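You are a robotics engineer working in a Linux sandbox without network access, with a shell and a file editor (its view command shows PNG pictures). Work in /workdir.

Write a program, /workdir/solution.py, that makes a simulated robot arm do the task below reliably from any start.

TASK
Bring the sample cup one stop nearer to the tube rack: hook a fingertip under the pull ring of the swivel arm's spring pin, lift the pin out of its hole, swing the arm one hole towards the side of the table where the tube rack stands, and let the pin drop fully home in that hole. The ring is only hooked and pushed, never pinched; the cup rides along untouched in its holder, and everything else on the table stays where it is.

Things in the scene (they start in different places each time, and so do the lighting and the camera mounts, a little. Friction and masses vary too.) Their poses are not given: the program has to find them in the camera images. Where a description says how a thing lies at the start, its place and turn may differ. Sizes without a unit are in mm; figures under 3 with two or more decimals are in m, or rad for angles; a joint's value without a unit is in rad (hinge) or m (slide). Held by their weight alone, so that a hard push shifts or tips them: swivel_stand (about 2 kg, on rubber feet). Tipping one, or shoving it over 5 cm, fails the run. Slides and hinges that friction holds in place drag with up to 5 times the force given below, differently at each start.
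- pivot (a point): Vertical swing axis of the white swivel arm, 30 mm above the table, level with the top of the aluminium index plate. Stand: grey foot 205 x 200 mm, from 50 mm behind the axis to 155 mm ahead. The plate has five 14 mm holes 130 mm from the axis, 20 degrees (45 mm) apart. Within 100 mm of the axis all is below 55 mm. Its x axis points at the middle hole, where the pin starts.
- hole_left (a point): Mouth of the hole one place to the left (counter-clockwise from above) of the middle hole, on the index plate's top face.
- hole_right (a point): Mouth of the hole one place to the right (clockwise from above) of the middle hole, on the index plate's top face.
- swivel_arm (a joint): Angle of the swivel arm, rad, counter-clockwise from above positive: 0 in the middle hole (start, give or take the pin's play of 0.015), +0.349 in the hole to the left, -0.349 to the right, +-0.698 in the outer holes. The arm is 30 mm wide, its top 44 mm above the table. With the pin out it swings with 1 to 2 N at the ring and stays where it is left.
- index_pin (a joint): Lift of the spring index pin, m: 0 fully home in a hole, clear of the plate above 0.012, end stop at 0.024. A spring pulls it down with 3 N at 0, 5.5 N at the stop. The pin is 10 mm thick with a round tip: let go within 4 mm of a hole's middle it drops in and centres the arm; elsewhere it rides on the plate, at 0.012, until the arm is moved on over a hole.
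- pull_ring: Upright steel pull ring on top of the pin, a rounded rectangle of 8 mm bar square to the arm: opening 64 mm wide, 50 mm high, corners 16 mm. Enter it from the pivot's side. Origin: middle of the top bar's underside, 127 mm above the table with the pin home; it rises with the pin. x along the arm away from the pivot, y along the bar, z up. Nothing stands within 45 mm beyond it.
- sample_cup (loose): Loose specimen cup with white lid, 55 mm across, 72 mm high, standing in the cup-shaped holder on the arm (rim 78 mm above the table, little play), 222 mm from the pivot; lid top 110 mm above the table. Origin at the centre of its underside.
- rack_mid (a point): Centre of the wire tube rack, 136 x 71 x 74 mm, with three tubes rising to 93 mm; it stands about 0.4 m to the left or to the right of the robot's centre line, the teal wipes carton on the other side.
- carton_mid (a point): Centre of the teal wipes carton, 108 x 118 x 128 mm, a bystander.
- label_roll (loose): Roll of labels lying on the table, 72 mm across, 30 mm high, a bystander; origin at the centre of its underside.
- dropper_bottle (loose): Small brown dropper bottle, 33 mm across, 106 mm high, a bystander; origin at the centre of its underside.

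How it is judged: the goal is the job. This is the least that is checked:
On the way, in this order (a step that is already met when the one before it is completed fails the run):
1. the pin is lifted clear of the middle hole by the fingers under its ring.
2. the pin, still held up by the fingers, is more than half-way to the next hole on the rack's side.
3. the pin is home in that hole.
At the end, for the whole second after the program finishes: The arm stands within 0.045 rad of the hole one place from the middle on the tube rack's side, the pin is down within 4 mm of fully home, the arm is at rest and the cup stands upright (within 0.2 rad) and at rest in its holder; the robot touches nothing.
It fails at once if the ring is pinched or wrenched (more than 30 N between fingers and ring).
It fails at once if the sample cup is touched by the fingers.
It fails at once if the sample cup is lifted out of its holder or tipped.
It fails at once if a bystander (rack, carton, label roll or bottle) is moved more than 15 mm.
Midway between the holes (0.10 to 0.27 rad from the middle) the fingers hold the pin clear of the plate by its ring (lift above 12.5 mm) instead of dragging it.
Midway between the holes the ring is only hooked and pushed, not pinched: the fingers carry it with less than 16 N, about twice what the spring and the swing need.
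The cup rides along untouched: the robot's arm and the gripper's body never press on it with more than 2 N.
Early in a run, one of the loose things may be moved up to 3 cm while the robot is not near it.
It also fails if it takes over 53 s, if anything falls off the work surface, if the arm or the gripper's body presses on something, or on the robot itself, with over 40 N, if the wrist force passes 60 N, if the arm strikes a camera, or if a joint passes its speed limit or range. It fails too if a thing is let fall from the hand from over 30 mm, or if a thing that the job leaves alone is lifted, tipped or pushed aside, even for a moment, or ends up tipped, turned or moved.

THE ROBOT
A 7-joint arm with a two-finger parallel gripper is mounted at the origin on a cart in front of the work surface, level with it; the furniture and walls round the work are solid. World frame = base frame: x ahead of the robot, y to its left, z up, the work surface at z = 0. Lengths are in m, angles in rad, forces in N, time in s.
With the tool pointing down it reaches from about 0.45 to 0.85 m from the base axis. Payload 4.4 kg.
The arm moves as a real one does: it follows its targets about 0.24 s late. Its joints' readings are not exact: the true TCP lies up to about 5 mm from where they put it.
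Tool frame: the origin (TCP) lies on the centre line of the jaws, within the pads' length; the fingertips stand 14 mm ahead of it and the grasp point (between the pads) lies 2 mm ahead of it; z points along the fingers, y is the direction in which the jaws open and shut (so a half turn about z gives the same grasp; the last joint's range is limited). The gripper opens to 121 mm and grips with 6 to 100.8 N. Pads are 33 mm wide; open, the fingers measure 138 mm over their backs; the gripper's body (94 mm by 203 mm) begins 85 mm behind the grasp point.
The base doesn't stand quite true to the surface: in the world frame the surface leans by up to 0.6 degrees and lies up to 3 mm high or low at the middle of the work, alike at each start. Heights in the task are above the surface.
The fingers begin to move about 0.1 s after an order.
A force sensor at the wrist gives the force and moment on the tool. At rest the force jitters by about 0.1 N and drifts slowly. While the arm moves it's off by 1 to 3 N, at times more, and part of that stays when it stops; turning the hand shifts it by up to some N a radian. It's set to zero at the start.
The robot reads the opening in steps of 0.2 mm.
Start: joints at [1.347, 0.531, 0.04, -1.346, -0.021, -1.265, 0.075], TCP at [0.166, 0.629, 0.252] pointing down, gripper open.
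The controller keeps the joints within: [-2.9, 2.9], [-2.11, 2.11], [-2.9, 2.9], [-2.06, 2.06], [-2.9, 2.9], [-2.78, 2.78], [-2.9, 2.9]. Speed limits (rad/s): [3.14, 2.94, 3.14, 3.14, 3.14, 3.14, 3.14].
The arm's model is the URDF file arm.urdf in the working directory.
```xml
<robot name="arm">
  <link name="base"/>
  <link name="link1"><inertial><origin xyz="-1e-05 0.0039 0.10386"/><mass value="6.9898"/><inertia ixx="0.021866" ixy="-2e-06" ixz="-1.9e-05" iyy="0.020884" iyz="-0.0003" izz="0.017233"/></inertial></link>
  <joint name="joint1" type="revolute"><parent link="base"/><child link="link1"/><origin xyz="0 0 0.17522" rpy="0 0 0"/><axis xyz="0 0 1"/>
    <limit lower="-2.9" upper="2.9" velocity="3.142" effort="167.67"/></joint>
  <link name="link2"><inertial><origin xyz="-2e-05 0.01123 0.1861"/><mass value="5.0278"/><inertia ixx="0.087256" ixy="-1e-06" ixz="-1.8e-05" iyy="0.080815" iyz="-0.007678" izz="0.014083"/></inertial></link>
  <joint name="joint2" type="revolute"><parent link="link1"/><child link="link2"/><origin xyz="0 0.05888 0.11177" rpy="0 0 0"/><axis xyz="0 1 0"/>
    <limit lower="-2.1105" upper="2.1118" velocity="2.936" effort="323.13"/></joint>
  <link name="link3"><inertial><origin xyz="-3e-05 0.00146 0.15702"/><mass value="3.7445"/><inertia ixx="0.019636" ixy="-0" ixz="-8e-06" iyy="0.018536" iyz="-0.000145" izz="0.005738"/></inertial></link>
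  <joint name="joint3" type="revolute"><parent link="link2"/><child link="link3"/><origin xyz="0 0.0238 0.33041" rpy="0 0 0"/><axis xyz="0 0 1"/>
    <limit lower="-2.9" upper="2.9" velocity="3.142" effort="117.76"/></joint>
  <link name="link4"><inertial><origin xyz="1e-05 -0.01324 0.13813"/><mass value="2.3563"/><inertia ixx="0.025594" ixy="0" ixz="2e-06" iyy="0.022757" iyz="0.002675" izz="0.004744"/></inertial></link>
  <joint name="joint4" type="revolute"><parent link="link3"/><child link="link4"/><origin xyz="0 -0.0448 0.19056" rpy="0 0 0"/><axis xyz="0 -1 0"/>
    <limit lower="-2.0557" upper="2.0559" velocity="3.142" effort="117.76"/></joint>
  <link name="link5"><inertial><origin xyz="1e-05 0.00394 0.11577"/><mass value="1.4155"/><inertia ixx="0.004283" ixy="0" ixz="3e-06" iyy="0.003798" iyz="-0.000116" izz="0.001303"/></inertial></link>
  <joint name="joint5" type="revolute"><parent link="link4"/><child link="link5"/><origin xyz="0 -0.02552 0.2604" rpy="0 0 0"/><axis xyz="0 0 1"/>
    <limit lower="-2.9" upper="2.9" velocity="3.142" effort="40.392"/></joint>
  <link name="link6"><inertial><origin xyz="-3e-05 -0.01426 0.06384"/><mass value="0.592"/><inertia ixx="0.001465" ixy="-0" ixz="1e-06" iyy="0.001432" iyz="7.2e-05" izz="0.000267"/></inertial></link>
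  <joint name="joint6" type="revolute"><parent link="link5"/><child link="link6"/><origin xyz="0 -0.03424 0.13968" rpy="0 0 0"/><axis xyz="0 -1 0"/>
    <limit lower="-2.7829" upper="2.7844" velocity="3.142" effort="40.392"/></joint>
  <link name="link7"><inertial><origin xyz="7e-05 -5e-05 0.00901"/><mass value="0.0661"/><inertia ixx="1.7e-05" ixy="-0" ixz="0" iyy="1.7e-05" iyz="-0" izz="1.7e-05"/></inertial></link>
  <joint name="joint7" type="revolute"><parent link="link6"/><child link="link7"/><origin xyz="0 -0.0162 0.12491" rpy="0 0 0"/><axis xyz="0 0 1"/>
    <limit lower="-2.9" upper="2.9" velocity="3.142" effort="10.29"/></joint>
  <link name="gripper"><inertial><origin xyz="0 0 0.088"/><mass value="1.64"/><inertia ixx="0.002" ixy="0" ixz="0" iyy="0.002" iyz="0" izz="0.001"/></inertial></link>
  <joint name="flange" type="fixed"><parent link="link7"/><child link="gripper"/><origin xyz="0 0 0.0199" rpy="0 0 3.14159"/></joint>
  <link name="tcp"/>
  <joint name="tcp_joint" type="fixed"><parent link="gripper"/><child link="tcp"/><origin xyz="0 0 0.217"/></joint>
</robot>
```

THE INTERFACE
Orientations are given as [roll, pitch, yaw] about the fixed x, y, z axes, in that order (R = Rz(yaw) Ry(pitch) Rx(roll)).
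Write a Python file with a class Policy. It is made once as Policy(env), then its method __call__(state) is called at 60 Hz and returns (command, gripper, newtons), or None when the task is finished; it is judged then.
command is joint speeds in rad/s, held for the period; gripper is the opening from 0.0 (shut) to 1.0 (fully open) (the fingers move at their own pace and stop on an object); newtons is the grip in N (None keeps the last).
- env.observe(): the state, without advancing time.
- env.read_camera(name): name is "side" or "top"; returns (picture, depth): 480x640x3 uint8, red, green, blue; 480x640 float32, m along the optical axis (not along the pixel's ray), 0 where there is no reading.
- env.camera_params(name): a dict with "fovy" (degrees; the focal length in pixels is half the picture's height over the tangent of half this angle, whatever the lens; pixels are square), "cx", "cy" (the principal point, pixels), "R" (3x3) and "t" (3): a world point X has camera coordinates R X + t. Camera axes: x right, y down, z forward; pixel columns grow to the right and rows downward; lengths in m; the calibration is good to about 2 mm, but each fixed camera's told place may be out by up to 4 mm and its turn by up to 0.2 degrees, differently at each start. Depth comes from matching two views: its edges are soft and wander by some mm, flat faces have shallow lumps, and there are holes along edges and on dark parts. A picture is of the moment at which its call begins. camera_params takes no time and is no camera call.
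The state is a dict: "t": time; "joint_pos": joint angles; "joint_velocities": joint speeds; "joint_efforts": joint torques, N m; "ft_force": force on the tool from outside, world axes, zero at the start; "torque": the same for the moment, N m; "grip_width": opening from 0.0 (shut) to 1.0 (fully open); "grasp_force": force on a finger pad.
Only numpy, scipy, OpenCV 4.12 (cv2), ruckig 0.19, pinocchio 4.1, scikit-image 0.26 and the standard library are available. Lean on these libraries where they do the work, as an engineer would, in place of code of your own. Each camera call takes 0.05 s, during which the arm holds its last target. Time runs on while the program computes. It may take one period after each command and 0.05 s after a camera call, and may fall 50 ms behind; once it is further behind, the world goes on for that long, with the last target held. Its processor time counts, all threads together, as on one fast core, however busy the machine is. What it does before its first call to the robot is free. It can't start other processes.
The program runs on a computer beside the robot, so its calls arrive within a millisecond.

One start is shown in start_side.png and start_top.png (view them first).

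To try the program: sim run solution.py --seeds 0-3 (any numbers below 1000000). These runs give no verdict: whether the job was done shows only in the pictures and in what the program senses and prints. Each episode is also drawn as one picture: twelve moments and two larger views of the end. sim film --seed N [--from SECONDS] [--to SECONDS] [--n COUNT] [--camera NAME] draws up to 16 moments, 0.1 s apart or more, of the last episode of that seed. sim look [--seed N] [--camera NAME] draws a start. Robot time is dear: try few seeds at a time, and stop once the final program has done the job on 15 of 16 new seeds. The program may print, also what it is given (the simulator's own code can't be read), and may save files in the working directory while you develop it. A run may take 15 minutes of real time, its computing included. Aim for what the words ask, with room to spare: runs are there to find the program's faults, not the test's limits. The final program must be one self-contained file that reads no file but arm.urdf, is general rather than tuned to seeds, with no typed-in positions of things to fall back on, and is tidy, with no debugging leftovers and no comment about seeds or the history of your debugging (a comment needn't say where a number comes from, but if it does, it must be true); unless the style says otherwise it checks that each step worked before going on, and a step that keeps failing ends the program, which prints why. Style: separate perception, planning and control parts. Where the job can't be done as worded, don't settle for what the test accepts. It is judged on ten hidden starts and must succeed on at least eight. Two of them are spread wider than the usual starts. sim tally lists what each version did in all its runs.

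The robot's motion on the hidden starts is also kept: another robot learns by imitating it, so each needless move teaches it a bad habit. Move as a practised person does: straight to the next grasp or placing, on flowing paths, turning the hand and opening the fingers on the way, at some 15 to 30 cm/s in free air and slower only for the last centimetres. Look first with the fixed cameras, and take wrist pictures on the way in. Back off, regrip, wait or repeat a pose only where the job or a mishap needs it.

View /workdir/start_side.png

View /workdir/start_top.png

```bash
cd /workdir; ls -la; cat arm.urdf | head -5; sim --help; sim run --help; sim film --help; sim look --help; nproc; python3 -V
```

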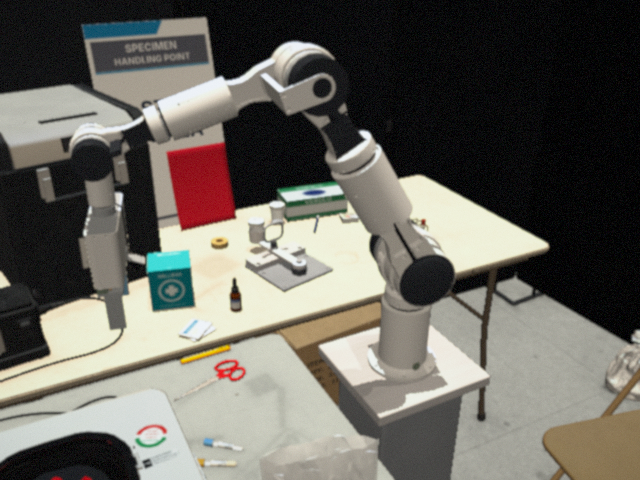

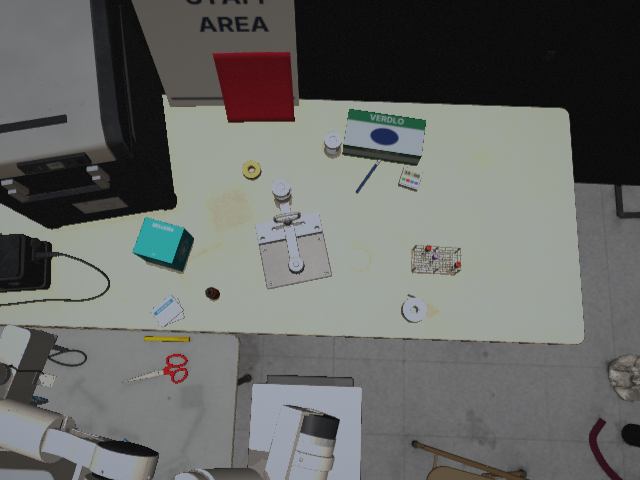

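```text
total 940
drwxr-xr-x  3 agent agent   4096 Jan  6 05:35 .
drwxr-xr-x 23 root  root    4096 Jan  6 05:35 ..
-rw-r--r--  1 agent agent   3484 Jan  1  1970 arm.urdf
drwxr-xr-x  2 agent agent   4096 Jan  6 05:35 pics
-rw-r--r--  1 agent agent 553400 Jan  1  1970 start_side.png
-rw-r--r--  1 agent agent 388317 Jan  1  1970 start_top.png
<robot name="arm">
  <link name="base"/>
  <link name="link1"><inertial><origin xyz="-1e-05 0.0039 0.10386"/><mass value="6.9898"/><inertia ixx="0.021866" ixy="-2e-06" ixz="-1.9e-05" iyy="0.020884" iyz="-0.0003" izz="0.017233"/></inertial></link>
  <joint name="joint1" type="revolute"><parent link="base"/><child link="link1"/><origin xyz="0 0 0.17522" rpy="0 0 0"/><axis xyz="0 0 1"/>
    <limit lower="-2.9" upper="2.9" velocity="3.142" effort="167.67"/></joint>
usage: sim [-h] {run,look,film,tally} ...

positional arguments:
  {run,look,film,tally}

options:
  -h, --help            show this help message and exit
usage: sim run [-h] [--seeds SEEDS] [--film] program

positional arguments:
  program

options:
  -h, --help     show this help message and exit
  --seeds SEEDS
  --film
usage: sim film [-h] [--seed SEED] [--from START] [--to STOP] [--n N]
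                [--camera CAMERA]

options:
  -h, --help       show this help message and exit
  --seed SEED
  --from START
  --to STOP
  --n N
  --camera CAMERA
usage: sim look [-h] [--seed SEED] [--camera CAMERA]

options:
  -h, --help       show this help message and exit
  --seed SEED
  --camera CAMERA
4
Python 3.13.15
```

```bash
cd /workdir; mkdir -p data; cat > grab.py <<'E'
import numpy as np, pickle, time, os
class Policy:
    def __init__(s, env):
        d={'state':env.observe()}
        for c in ('top','side'):
            d[c]=[env.read_camera(c) for _ in range(4)]
            d[c+'_p']=env.camera_params(c)
        d['state2']=env.observe()
        n='data/g_%d.pkl'%time.time_ns()
        pickle.dump(d,open(n,'wb')); print(n, d['state'], d['state2']['t'], d['top_p'], d['side_p'])
    def __call__(s, st): return None
E
sim run grab.py --seeds 0-7; ls data pics
```

```text
seed 0: ran (1.7 s)
  peaks (forces smoothed over 0.04 s; joint_speed as a share of its limit): {'wrist_N': 0.03, 'joint_speed': 0.0}
  printed:
    data/g_1799213772444036193.pkl {'t': 0.0, 'joint_pos': array([ 1.34728582,  0.53188513,  0.04037116, -1.34582736, -0.02127733,
           -1.26501543,  0.07540829]), 'joint_velocities': array([-0.00278734, -0.00120047, -0.00223215, -0.000123  ,  0.00138385,
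            0.0044809 ,  0.00035296]), 'joint_efforts': array([ 3.08436847e-01, -4.65849911e+01, -2.00831811e+00,  1.81571111e+01,
           -9.98255493e-01, -1.86288957e-02,  2.10403382e-02]), 'ft_force': array([0., 0., 0.]), 'torque': array([-0.00350055, -0.00226429, -0.00526539]), 'grasp_force': 0.0, 'grip_width': 1.0001981505944517} 0.4 {'fovy': 47.34439016055632, 'cx': 320.52360037362064, 'cy': 248.3463050912958, 'R': array([[-2.07117745e-03, -9.99997759e-01, -4.38286660e-04],
           [-9.78148062e-01,  2.11704220e-03, -2.07898740e-01],
           [ 2.07899202e-01, -1.88593586e-06, -9.78150255e-01]]), 't': array([7.05900799e-05, 5.39633848e-01, 1.55320416e+00])} {'fovy': 42.13736568439514, 'cx': 316.32761338085555, 'cy': 237.15693279959083, 'R': array([[-0.47911353, -0.87749071, -0.02145404],
           [-0.3747678 ,  0.22660466, -0.89899912],
           [ 0.79372497, -0.42268236, -0.43742462]]), 't': array([0.22021574, 0.28611944, 1.56586895])}
seed 1: ran (1.7 s)
  peaks (forces smoothed over 0.04 s; joint_speed as a share of its limit): {'wrist_N': 0.03, 'joint_speed': 0.0}
  printed:
    data/g_1799213772189962348.pkl {'t': 0.0, 'joint_pos': array([ 1.34729132,  0.53189017,  0.04036349, -1.34583283, -0.02127577,
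           -1.26500089,  0.07539742]), 'joint_velocities': array([-0.00238688, -0.00018344,  0.00299265,  0.00224611,  0.00172761,
            0.00240219,  0.00113754]), 'joint_efforts': array([ 3.11468465e-01, -4.65624330e+01, -1.99747360e+00,  1.81839640e+01,
           -9.78161010e-01, -9.96499892e-03,  2.06871388e-02]), 'ft_force': array([0., 0., 0.]), 'torque': array([ 0.00519594, -0.01188806,  0.0035172 ]), 'grasp_force': 0.0, 'grip_width': 1.0001981505944517} 0.4 {'fovy': 47.34439016055632, 'cx': 320.52360037362064, 'cy': 248.3463050912958, 'R': array([[-0.01909948, -0.99981683,  0.00123108],
           [-0.98207436,  0.01852958, -0.18758091],
           [ 0.18752374, -0.00479171, -0.98224838]]), 't': array([-0.01055507,  0.50920671,  1.5607339 ])} {'fovy': 42.13736568439514, 'cx': 316.32761338085555, 'cy': 237.15693279959083, 'R': array([[-0.48657136, -0.87355177, -0.01247486],
           [-0.39020889,  0.23007911, -0.89151591],
           [ 0.78165551, -0.42891831, -0.45281757]]), 't': array([0.21416424, 0.286558  , 1.57204146])}
seed 2: ran (1.7 s)
  peaks (forces smoothed over 0.04 s; joint_speed as a share of its limit): {'wrist_N': 0.03, 'joint_speed': 0.0}
  printed:
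    data/g_1799213772128644412.pkl {'t': 0.0, 'joint_pos': array([ 1.34729872,  0.53189036,  0.04036703, -1.34582787, -0.02128175,
           -1.26499648,  0.07540109]), 'joint_velocities': array([ 0.00165833,  0.0009092 ,  0.00167702, -0.00211948,  0.00138955,
            0.00100486,  0.00029101]), 'joint_efforts': array([ 3.08029890e-01, -4.65831388e+01, -2.03118849e+00,  1.81568650e+01,
           -9.92075456e-01, -1.70979085e-02, -3.35983036e-03]), 'ft_force': array([0., 0., 0.]), 'torque': array([ 0.00130858,  0.00682694, -0.00371821]), 'grasp_force': 0.0, 'grip_width': 1.0001981505944517} 0.4 {'fovy': 47.34439016055632, 'cx': 320.52360037362064, 'cy': 248.3463050912958, 'R': array([[-0.02854113, -0.99954605, -0.00964871],
           [-0.97872052,  0.02990612, -0.20300683],
           [ 0.20320323,  0.00364935, -0.97912978]]), 't': array([0.00232486, 0.5240176 , 1.5816797 ])} {'fovy': 42.13736568439514, 'cx': 316.32761338085555, 'cy': 237.15693279959083, 'R': array([[-0.46782873, -0.88339257, -0.02745634],
           [-0.37847535,  0.22831332, -0.89701139],
           [ 0.79868185, -0.40925615, -0.44115384]]), 't': array([0.25195211, 0.30363284, 1.55380485])}
seed 3: ran (1.7 s)
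  peaks (forces smoothed over 0.04 s; joint_speed as a share of its limit): {'wrist_N': 0.03, 'joint_speed': 0.0}
  printed:
    data/g_1799213772165068019.pkl {'t': 0.0, 'joint_pos': array([ 1.34729338,  0.53188937,  0.04036154, -1.3458285 , -0.02126837,
           -1.26500378,  0.07540282]), 'joint_velocities': array([ 2.28851937e-04,  1.44968537e-03, -5.04574913e-04, -1.48186159e-03,
            6.27793972e-05, -1.34279232e-03, -6.61166419e-05]), 'joint_efforts': array([ 3.30932257e-01, -4.65735057e+01, -2.01941114e+00,  1.81362638e+01,
           -9.92661926e-01, -4.00461217e-03,  2.53951139e-02]), 'ft_force': array([0., 0., 0.]), 'torque': array([-0.00345812, -0.00480741, -0.00735137]), 'grasp_force': 0.0, 'grip_width': 1.0001981505944517} 0.4 {'fovy': 47.34439016055632, 'cx': 320.52360037362064, 'cy': 248.3463050912958, 'R': array([[-0.01232251, -0.99990024, -0.00690421],
           [-0.98106705,  0.01342445, -0.19320256],
           [ 0.19327597,  0.00439275, -0.9811346 ]]), 't': array([-0.00571422,  0.52227547,  1.57945187])} {'fovy': 42.13736568439514, 'cx': 316.32761338085555, 'cy': 237.15693279959083, 'R': array([[-0.44525041, -0.89510999,  0.02302546],
           [-0.40772117,  0.17978224, -0.89523281],
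           [ 0.79719227, -0.40799075, -0.44500341]]), 't': array([0.22239632, 0.29879286, 1.56978546])}
seed 4: ran (1.7 s)
  peaks (forces smoothed over 0.04 s; joint_speed as a share of its limit): {'wrist_N': 0.03, 'joint_speed': 0.0}
  printed:
    data/g_1799213784897021041.pkl {'t': 0.0, 'joint_pos': array([ 1.34729261,  0.5318904 ,  0.04036547, -1.34582409, -0.02127463,
           -1.26500416,  0.07539089]), 'joint_velocities': array([-8.40585037e-04, -1.28240963e-03, -1.22137967e-03,  5.22869166e-04,
            1.11309394e-03, -2.25091027e-04, -7.32170952e-05]), 'joint_efforts': array([ 3.16125262e-01, -4.66013952e+01, -2.02765461e+00,  1.81610019e+01,
           -1.00292389e+00,  1.25993915e-02, -8.82453102e-03]), 'ft_force': array([0., 0., 0.]), 'torque': array([ 0.01365456, -0.00980728,  0.01466344]), 'grasp_force': 0.0, 'grip_width': 1.0001981505944517} 0.4 {'fovy': 47.34439016055632, 'cx': 320.52360037362064, 'cy': 248.3463050912958, 'R': array([[-0.06608281, -0.99778489, -0.00764017],
           [-0.9756935 ,  0.06621925, -0.20889518],
           [ 0.20893838, -0.00634992, -0.97790819]]), 't': array([0.01225672, 0.54452037, 1.54636176])} {'fovy': 42.13736568439514, 'cx': 316.32761338085555, 'cy': 237.15693279959083, 'R': array([[-0.46331839, -0.88603163,  0.01685308],
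           [-0.39626976,  0.19012989, -0.8982321 ],
           [ 0.79265777, -0.42284581, -0.43919822]]), 't': array([0.21587372, 0.31440929, 1.57479587])}
seed 5: ran (1.7 s)
  peaks (forces smoothed over 0.04 s; joint_speed as a share of its limit): {'wrist_N': 0.03, 'joint_speed': 0.0}
  printed:
    data/g_1799213785153911295.pkl {'t': 0.0, 'joint_pos': array([ 1.3472938 ,  0.53188457,  0.04036405, -1.34583688, -0.02127358,
           -1.26501106,  0.07538922]), 'joint_velocities': array([-0.00139201, -0.00249383,  0.00086863, -0.00016569,  0.00126989,
           -0.00313045, -0.00166099]), 'joint_efforts': array([ 3.25534195e-01, -4.66068741e+01, -2.00697974e+00,  1.81258804e+01,
           -1.00699456e+00, -2.27001799e-02,  3.02459641e-02]), 'ft_force': array([0., 0., 0.]), 'torque': array([-0.00115397,  0.00308881,  0.00495139]), 'grasp_force': 0.0, 'grip_width': 1.0001981505944517} 0.4 {'fovy': 47.34439016055632, 'cx': 320.52360037362064, 'cy': 248.3463050912958, 'R': array([[-0.03314418, -0.99943676, -0.00525597],
           [-0.97644324,  0.03350263, -0.21315763],
           [ 0.21321366, -0.00193278, -0.97700368]]), 't': array([1.25129223e-03, 5.31566925e-01, 1.57825376e+00])} {'fovy': 42.13736568439514, 'cx': 316.32761338085555, 'cy': 237.15693279959083, 'R': array([[-0.47089248, -0.88183743, -0.02496027],
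           [-0.3860983 ,  0.2314475 , -0.89295026],
           [ 0.79321396, -0.41084644, -0.44946281]]), 't': array([0.24529927, 0.28449371, 1.54555806])}
seed 6: ran (1.7 s)
  peaks (forces smoothed over 0.04 s; joint_speed as a share of its limit): {'wrist_N': 0.03, 'joint_speed': 0.0}
  printed:
    data/g_1799213785323442095.pkl {'t': 0.0, 'joint_pos': array([ 1.34728533,  0.53188367,  0.04036385, -1.34583086, -0.02128358,
           -1.26499742,  0.07539874]), 'joint_velocities': array([ 0.00013174, -0.00149679, -0.00083804,  0.00072543,  0.00062016,
           -0.0003924 ,  0.00018613]), 'joint_efforts': array([ 3.35255639e-01, -4.65636019e+01, -2.00735540e+00,  1.81611578e+01,
           -1.01696241e+00, -5.53491912e-03,  4.93750233e-03]), 'ft_force': array([0., 0., 0.]), 'torque': array([0.00600724, 0.0021861 , 0.0027862 ]), 'grasp_force': 0.0, 'grip_width': 1.0001981505944517} 0.4 {'fovy': 47.34439016055632, 'cx': 320.52360037362064, 'cy': 248.3463050912958, 'R': array([[ 0.02274693, -0.99973968, -0.0017725 ],
           [-0.97951456, -0.02193184, -0.20017548],
           [ 0.2000845 ,  0.00628957, -0.97975846]]), 't': array([-0.0341387 ,  0.51785868,  1.58321811])} {'fovy': 42.13736568439514, 'cx': 316.32761338085555, 'cy': 237.15693279959083, 'R': array([[-0.45599762, -0.88997484, -0.00330994],
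           [-0.39878161,  0.20764631, -0.89322799],
           [ 0.79563773, -0.40598989, -0.44959183]]), 't': array([0.23218154, 0.29398541, 1.57073577])}
seed 7: ran (1.7 s)
  peaks (forces smoothed over 0.04 s; joint_speed as a share of its limit): {'wrist_N': 0.03, 'joint_speed': 0.0}
  printed:
    data/g_1799213786312812536.pkl {'t': 0.0, 'joint_pos': array([ 1.34728734,  0.53189059,  0.04036268, -1.34583899, -0.02127458,
           -1.26500928,  0.07539845]), 'joint_velocities': array([ 7.51718754e-05,  1.74083117e-04,  2.28320758e-03, -1.69247423e-03,
            1.07193216e-03,  1.39485816e-03, -1.09873775e-03]), 'joint_efforts': array([ 3.54723862e-01, -4.65987807e+01, -2.04487303e+00,  1.81820329e+01,
           -1.00458249e+00, -4.28811690e-02,  2.26983119e-02]), 'ft_force': array([0., 0., 0.]), 'torque': array([-0.00733288,  0.00491072,  0.01330345]), 'grasp_force': 0.0, 'grip_width': 1.0001981505944517} 0.4 {'fovy': 47.34439016055632, 'cx': 320.52360037362064, 'cy': 248.3463050912958, 'R': array([[-0.01649148, -0.99969966,  0.01812797],
           [-0.98096402,  0.01266859, -0.19377588],
           [ 0.19348802, -0.02097854, -0.98087832]]), 't': array([-0.02852723,  0.51995022,  1.55322017])} {'fovy': 42.13736568439514, 'cx': 316.32761338085555, 'cy': 237.15693279959083, 'R': array([[-0.44967091, -0.89306239,  0.01535073],
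           [-0.3931093 ,  0.18244593, -0.9012095 ],
           [ 0.80203563, -0.41128221, -0.43311175]]), 't': array([0.21119256, 0.30251713, 1.54816414])}
8 run
data:
g_1799213772128644412.pkl
g_1799213772165068019.pkl
g_1799213772189962348.pkl
g_1799213772444036193.pkl
g_1799213784897021041.pkl
g_1799213785153911295.pkl
g_1799213785323442095.pkl
g_1799213786312812536.pkl

pics:
```

```bash
cd /workdir/data; i=0; for n in 772444036193 772189962348 772128644412 772165068019 784897021041 785153911295 785323442095 786312812536; do mv g_1799213$n.pkl s$i.pkl; i=$((i+1)); done; cd ..
cat > v.py <<'E'
import pickle,numpy as np,cv2
def load(i): return pickle.load(open(f'data/s{i}.pkl','rb'))
def cloud(D,p):
    f=240/np.tan(np.radians(p['fovy'])/2)
    v,u=np.mgrid[:480,:640]
    P=np.stack([(u-p['cx'])/f*D,(v-p['cy'])/f*D,D],-1)
    return (P-p['t'])@p['R']
def proj(X,p):
    f=240/np.tan(np.radians(p['fovy'])/2)
    c=np.asarray(X)@p['R'].T+p['t']
    return c[...,:2]/c[...,2:]*f+[p['cx'],p['cy']]
if __name__=='__main__':
    ims=[load(i)['top'][0][0][60:380,:,::-1] for i in range(8)]
    cv2.imwrite('pics/all.png',np.vstack([np.hstack(ims[i:i+2]) for i in range(0,8,2)]))
    rows=[]
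    for i in range(3):
        d=load(i); r=[]
        for c in ('top','side'):
            im,D=d[c][0]; p=d[c+'_p']; u,v=proj([.65,0,.03],p).astype(int)
            Z=cloud(D,p)[...,2]
            z=cv2.applyColorMap(np.clip((Z+.01)/.15*255,0,255).astype(np.uint8),cv2.COLORMAP_TURBO); z[D==0]=0
            for a in (im[...,::-1],z): r.append(cv2.resize(a[v-75:v+75,u-75:u+75],None,fx=3,fy=3,interpolation=cv2.INTER_NEAREST))
        rows.append(np.hstack(r))
    cv2.imwrite('pics/zoom.png',np.vstack(rows))
E
python3 v.py
```

View /workdir/pics/all.png

View /workdir/pics/zoom.png

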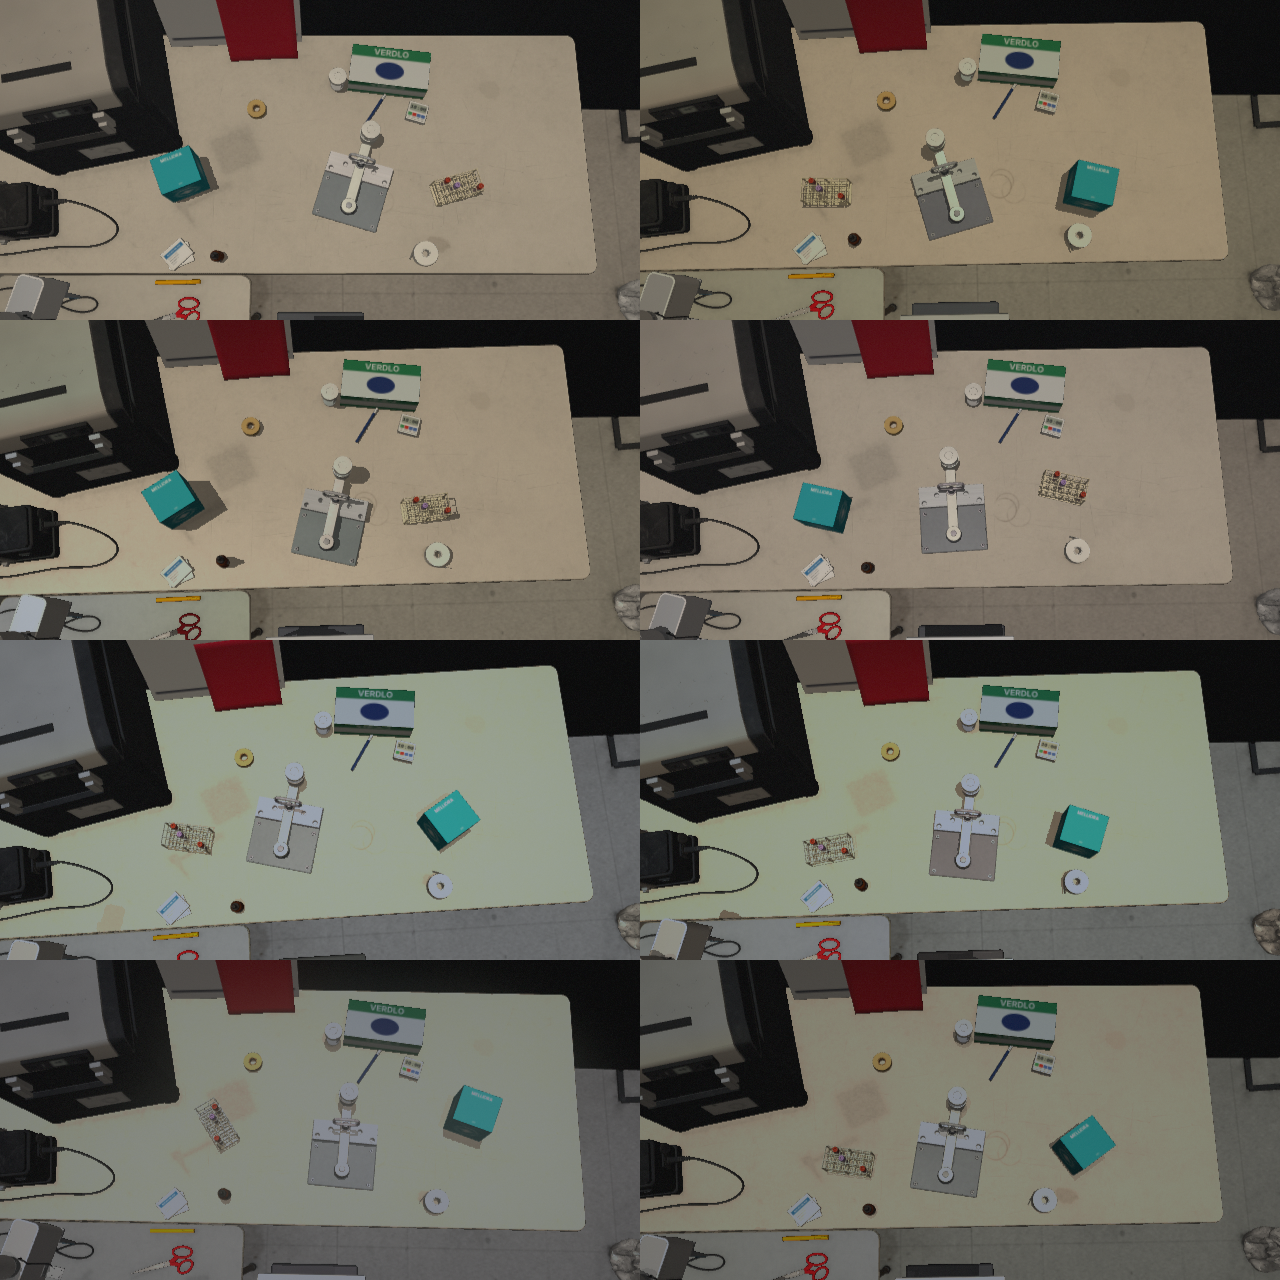

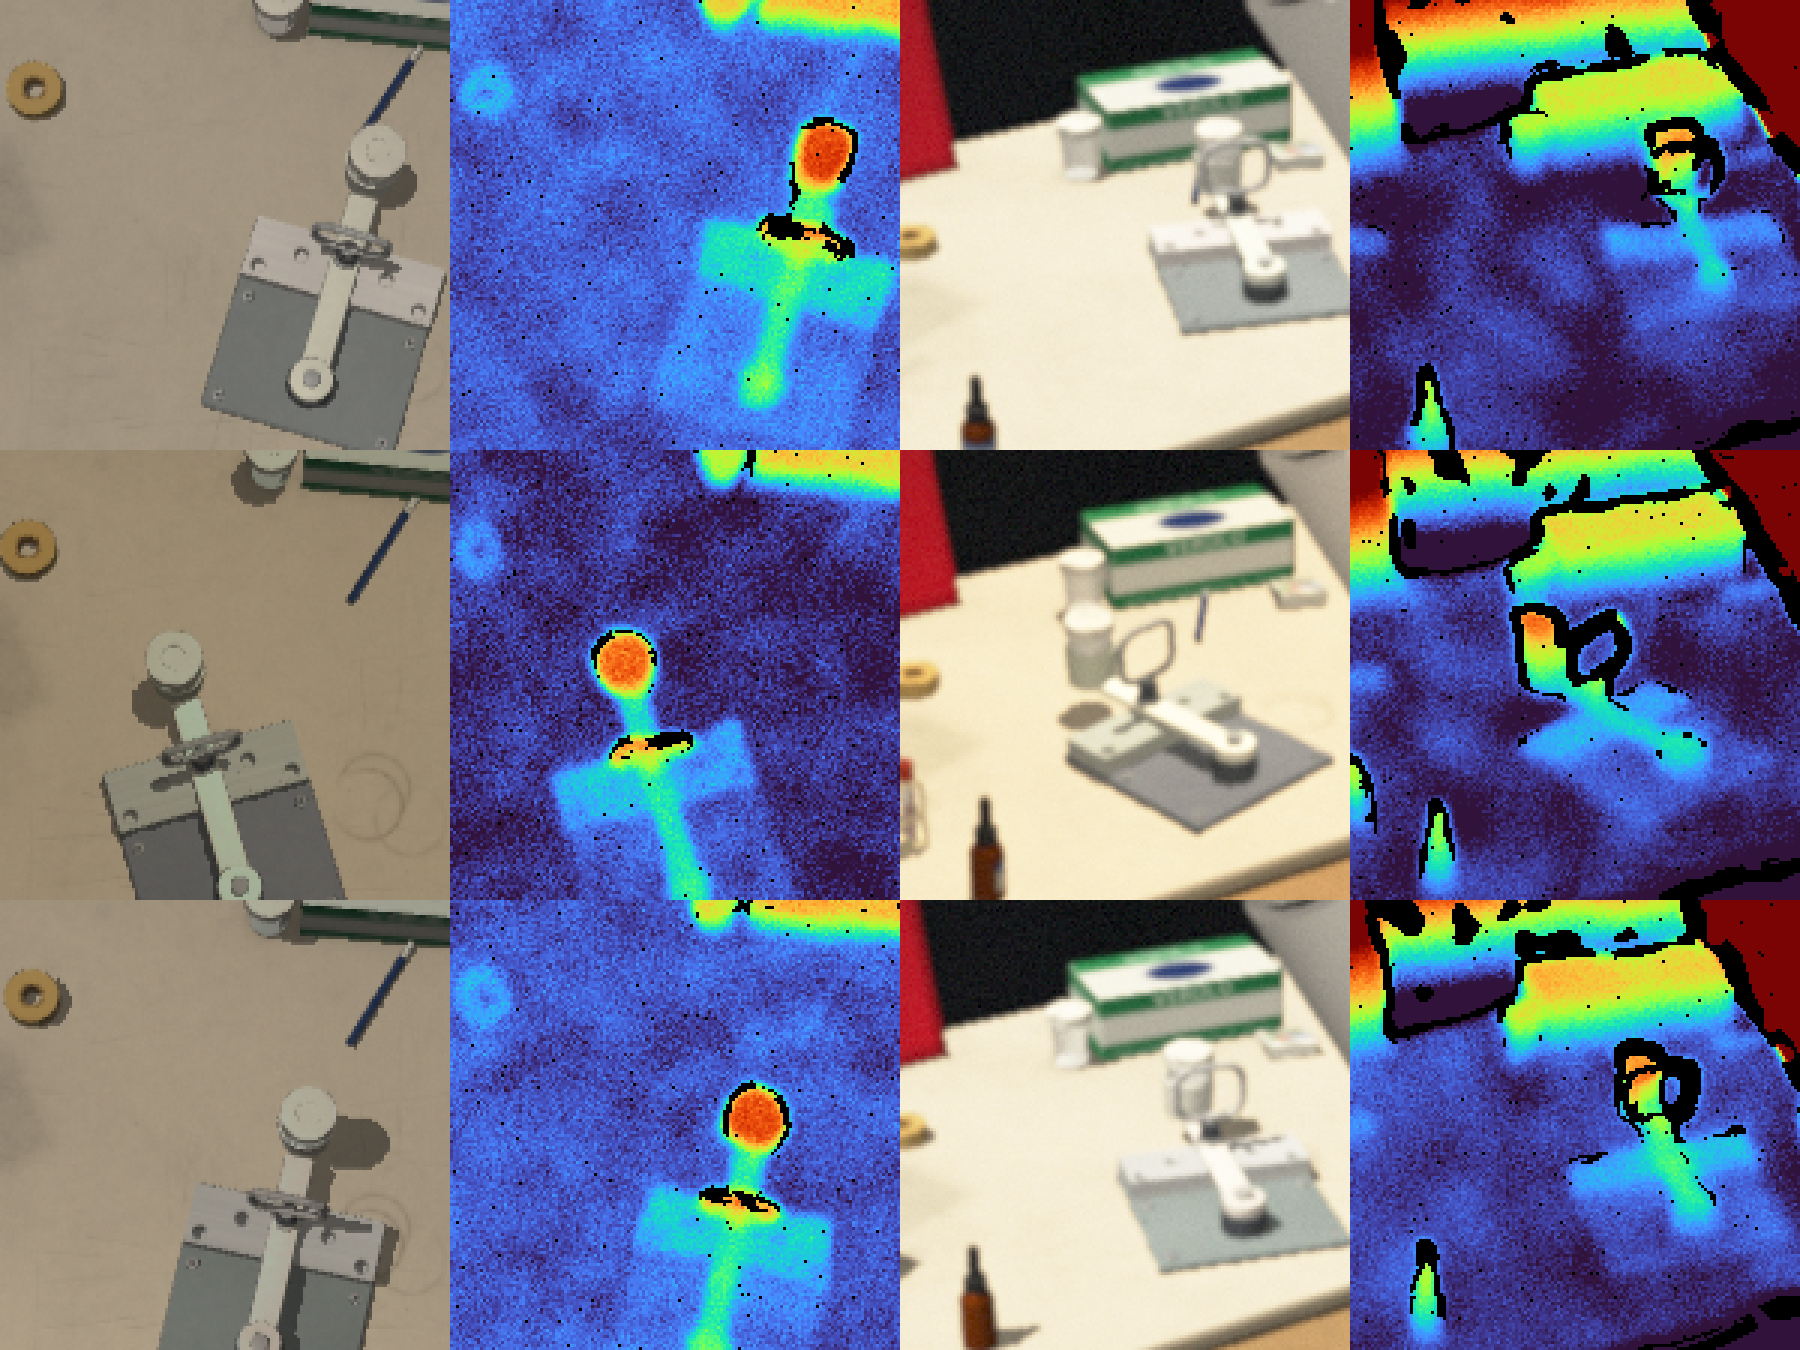

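```bash
cd /workdir; cat > p1.py <<'E'
from v import *
from scipy import optimize, ndimage
def plane(P,ok):
    m=ok&(P[...,0]>.35)&(P[...,0]<.9)&(abs(P[...,1])<.5)&(abs(P[...,2])<.025)
    Q=P[m]; A=np.c_[Q[:,:2],np.ones(len(Q))]; k=np.ones(len(Q),bool)
    for t in (.01,.006,.005,.005):
        c=np.linalg.lstsq(A[k],Q[k,2],rcond=None)[0]; k=abs(A@c-Q[:,2])<t
    return c
def model(x,y):
    h=np.zeros_like(x)
    h[(x>-.05)&(x<.155)&(abs(y)<.1)]=.008
    h[(x>.085)&(x<.155)&(abs(y)<.1)]=.03
    h[(x>0)&(x<.22)&(abs(y)<.015)]=.044
    h[np.hypot(x,y)<.023]=.046
    h[np.hypot(x-.222,y)<.0275]=.11
    h[(abs(x-.13)<.008)&(abs(y)<.04)]=.09
    return h
out=[];res=[]
for i in range(8):
    d=load(i); p=d['top_p']; im,D=d['top'][0]; P=cloud(D,p); c=plane(P,D>0)
    cs=plane(cloud(d['side'][0][1],d['side_p']),d['side'][0][1]>0)
    H=P[...,2]-P[...,:2]@c[:2]-c[2]
    g=.005; ix=np.round((P[...,0]-.1)/g).astype(int); iy=np.round((P[...,1]+.6)/g).astype(int)
    m=(D>0)&(ix>=0)&(ix<200)&(iy>=0)&(iy<240)
    S=np.zeros((200,240));N=S.copy(); np.add.at(S,(ix[m],iy[m]),np.clip(H[m],0,.13)); np.add.at(N,(ix[m],iy[m]),1)
    M=(S/np.maximum(N,1)).astype('f4'); best=(-1,)
    X,Y=np.mgrid[-36:37,-36:37]*g
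    for a in np.arange(-.9,.9,.02):
        T=model(np.cos(a)*X+np.sin(a)*Y+.1,-np.sin(a)*X+np.cos(a)*Y).astype('f4')
        r=cv2.matchTemplate(M,cv2.GaussianBlur(T,(0,0),1),cv2.TM_CCOEFF_NORMED); _,mx,_,l=cv2.minMaxLoc(r)
        if mx>best[0]: best=(mx,.1+(l[1]+36)*g-.1*np.cos(a),-.6+(l[0]+36)*g-.1*np.sin(a),a)
    _,x,y,a=best; ring=np.array([x+.13*np.cos(a),y+.13*np.sin(a)])
    print(i,np.round(best,3),'ring',ring.round(3),'plane',c[:2].round(4),round(c@[.6,0,1],4),cs[:2].round(4),round(cs@[.6,0,1],4))
    U,V=np.mgrid[.28:-.08:-.0006,.13:-.13:-.0006]
    W=np.stack([x+np.cos(a)*U-np.sin(a)*V,y+np.sin(a)*U+np.cos(a)*V,U*0+.03+c@[x,y,1]],-1)
    uv=proj(W,p).astype('f4'); av=np.mean([q[0] for q in d['top']],0)
    out.append(np.clip(cv2.remap(av,uv[...,0],uv[...,1],cv2.INTER_CUBIC)*1.3,0,255)[...,::-1])
cv2.imwrite('pics/rect.png',np.vstack([np.hstack(out[:4]),np.hstack(out[4:])]))
d=load(0); av=np.mean([q[0] for q in d['side']],0)
cv2.imwrite('pics/grip.png',cv2.resize(av[170:350,40:180,::-1],None,fx=5,fy=5,interpolation=cv2.INTER_CUBIC))
for c in('top','side'): p=d[c+'_p']; print(-p['R'].T@p['t'])
E
python3 p1.py
```

View /workdir/pics/rect.png

View /workdir/pics/grip.png

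```text
0 [ 0.901  0.494 -0.082 -0.28 ] ring [ 0.619 -0.118] plane [0.0058 0.0017] 0.0062 [-0.0069 -0.0067] -0.0037
1 [ 0.911  0.438 -0.006  0.26 ] ring [0.564 0.028] plane [0.0035 0.0048] -0.0041 [ 0.0056 -0.0023] -0.0029
2 [ 0.913  0.428 -0.026 -0.24 ] ring [ 0.554 -0.057] plane [0.0041 0.0026] 0.0047 [0.0101 0.0009] -0.0004
3 [0.912 0.45  0.011 0.04 ] ring [0.58  0.016] plane [ 0.0054 -0.0003] 0.0034 [ 0.0087 -0.0027] 0.0015
4 [ 0.898  0.499  0.103 -0.28 ] ring [0.624 0.067] plane [0.0039 0.0026] 0.005 [0.0051 0.0066] -0.0121
5 [ 0.909  0.441 -0.021 -0.14 ] ring [ 0.57  -0.039] plane [0.004  0.0022] -0.0067 [0.0039 0.0028] -0.0014
6 [ 0.894  0.465 -0.085 -0.1  ] ring [ 0.595 -0.098] plane [ 0.0093 -0.0011] -0.0002 [ 0.0073 -0.0012] 0.002
7 [ 0.9    0.446  0.004 -0.14 ] ring [ 0.575 -0.014] plane [0.009  0.0032] 0.003 [ 0.0049 -0.002 ] 0.0003
[ 2.04932044e-01 -1.06890846e-03  1.63145627e+00]
[-1.03013259  0.79026645  0.94689528]
[ WARN:0@2.535] global loadsave.cpp:1063 imwrite_ Unsupported depth image for selected encoder is fallbacked to CV_8U.
```

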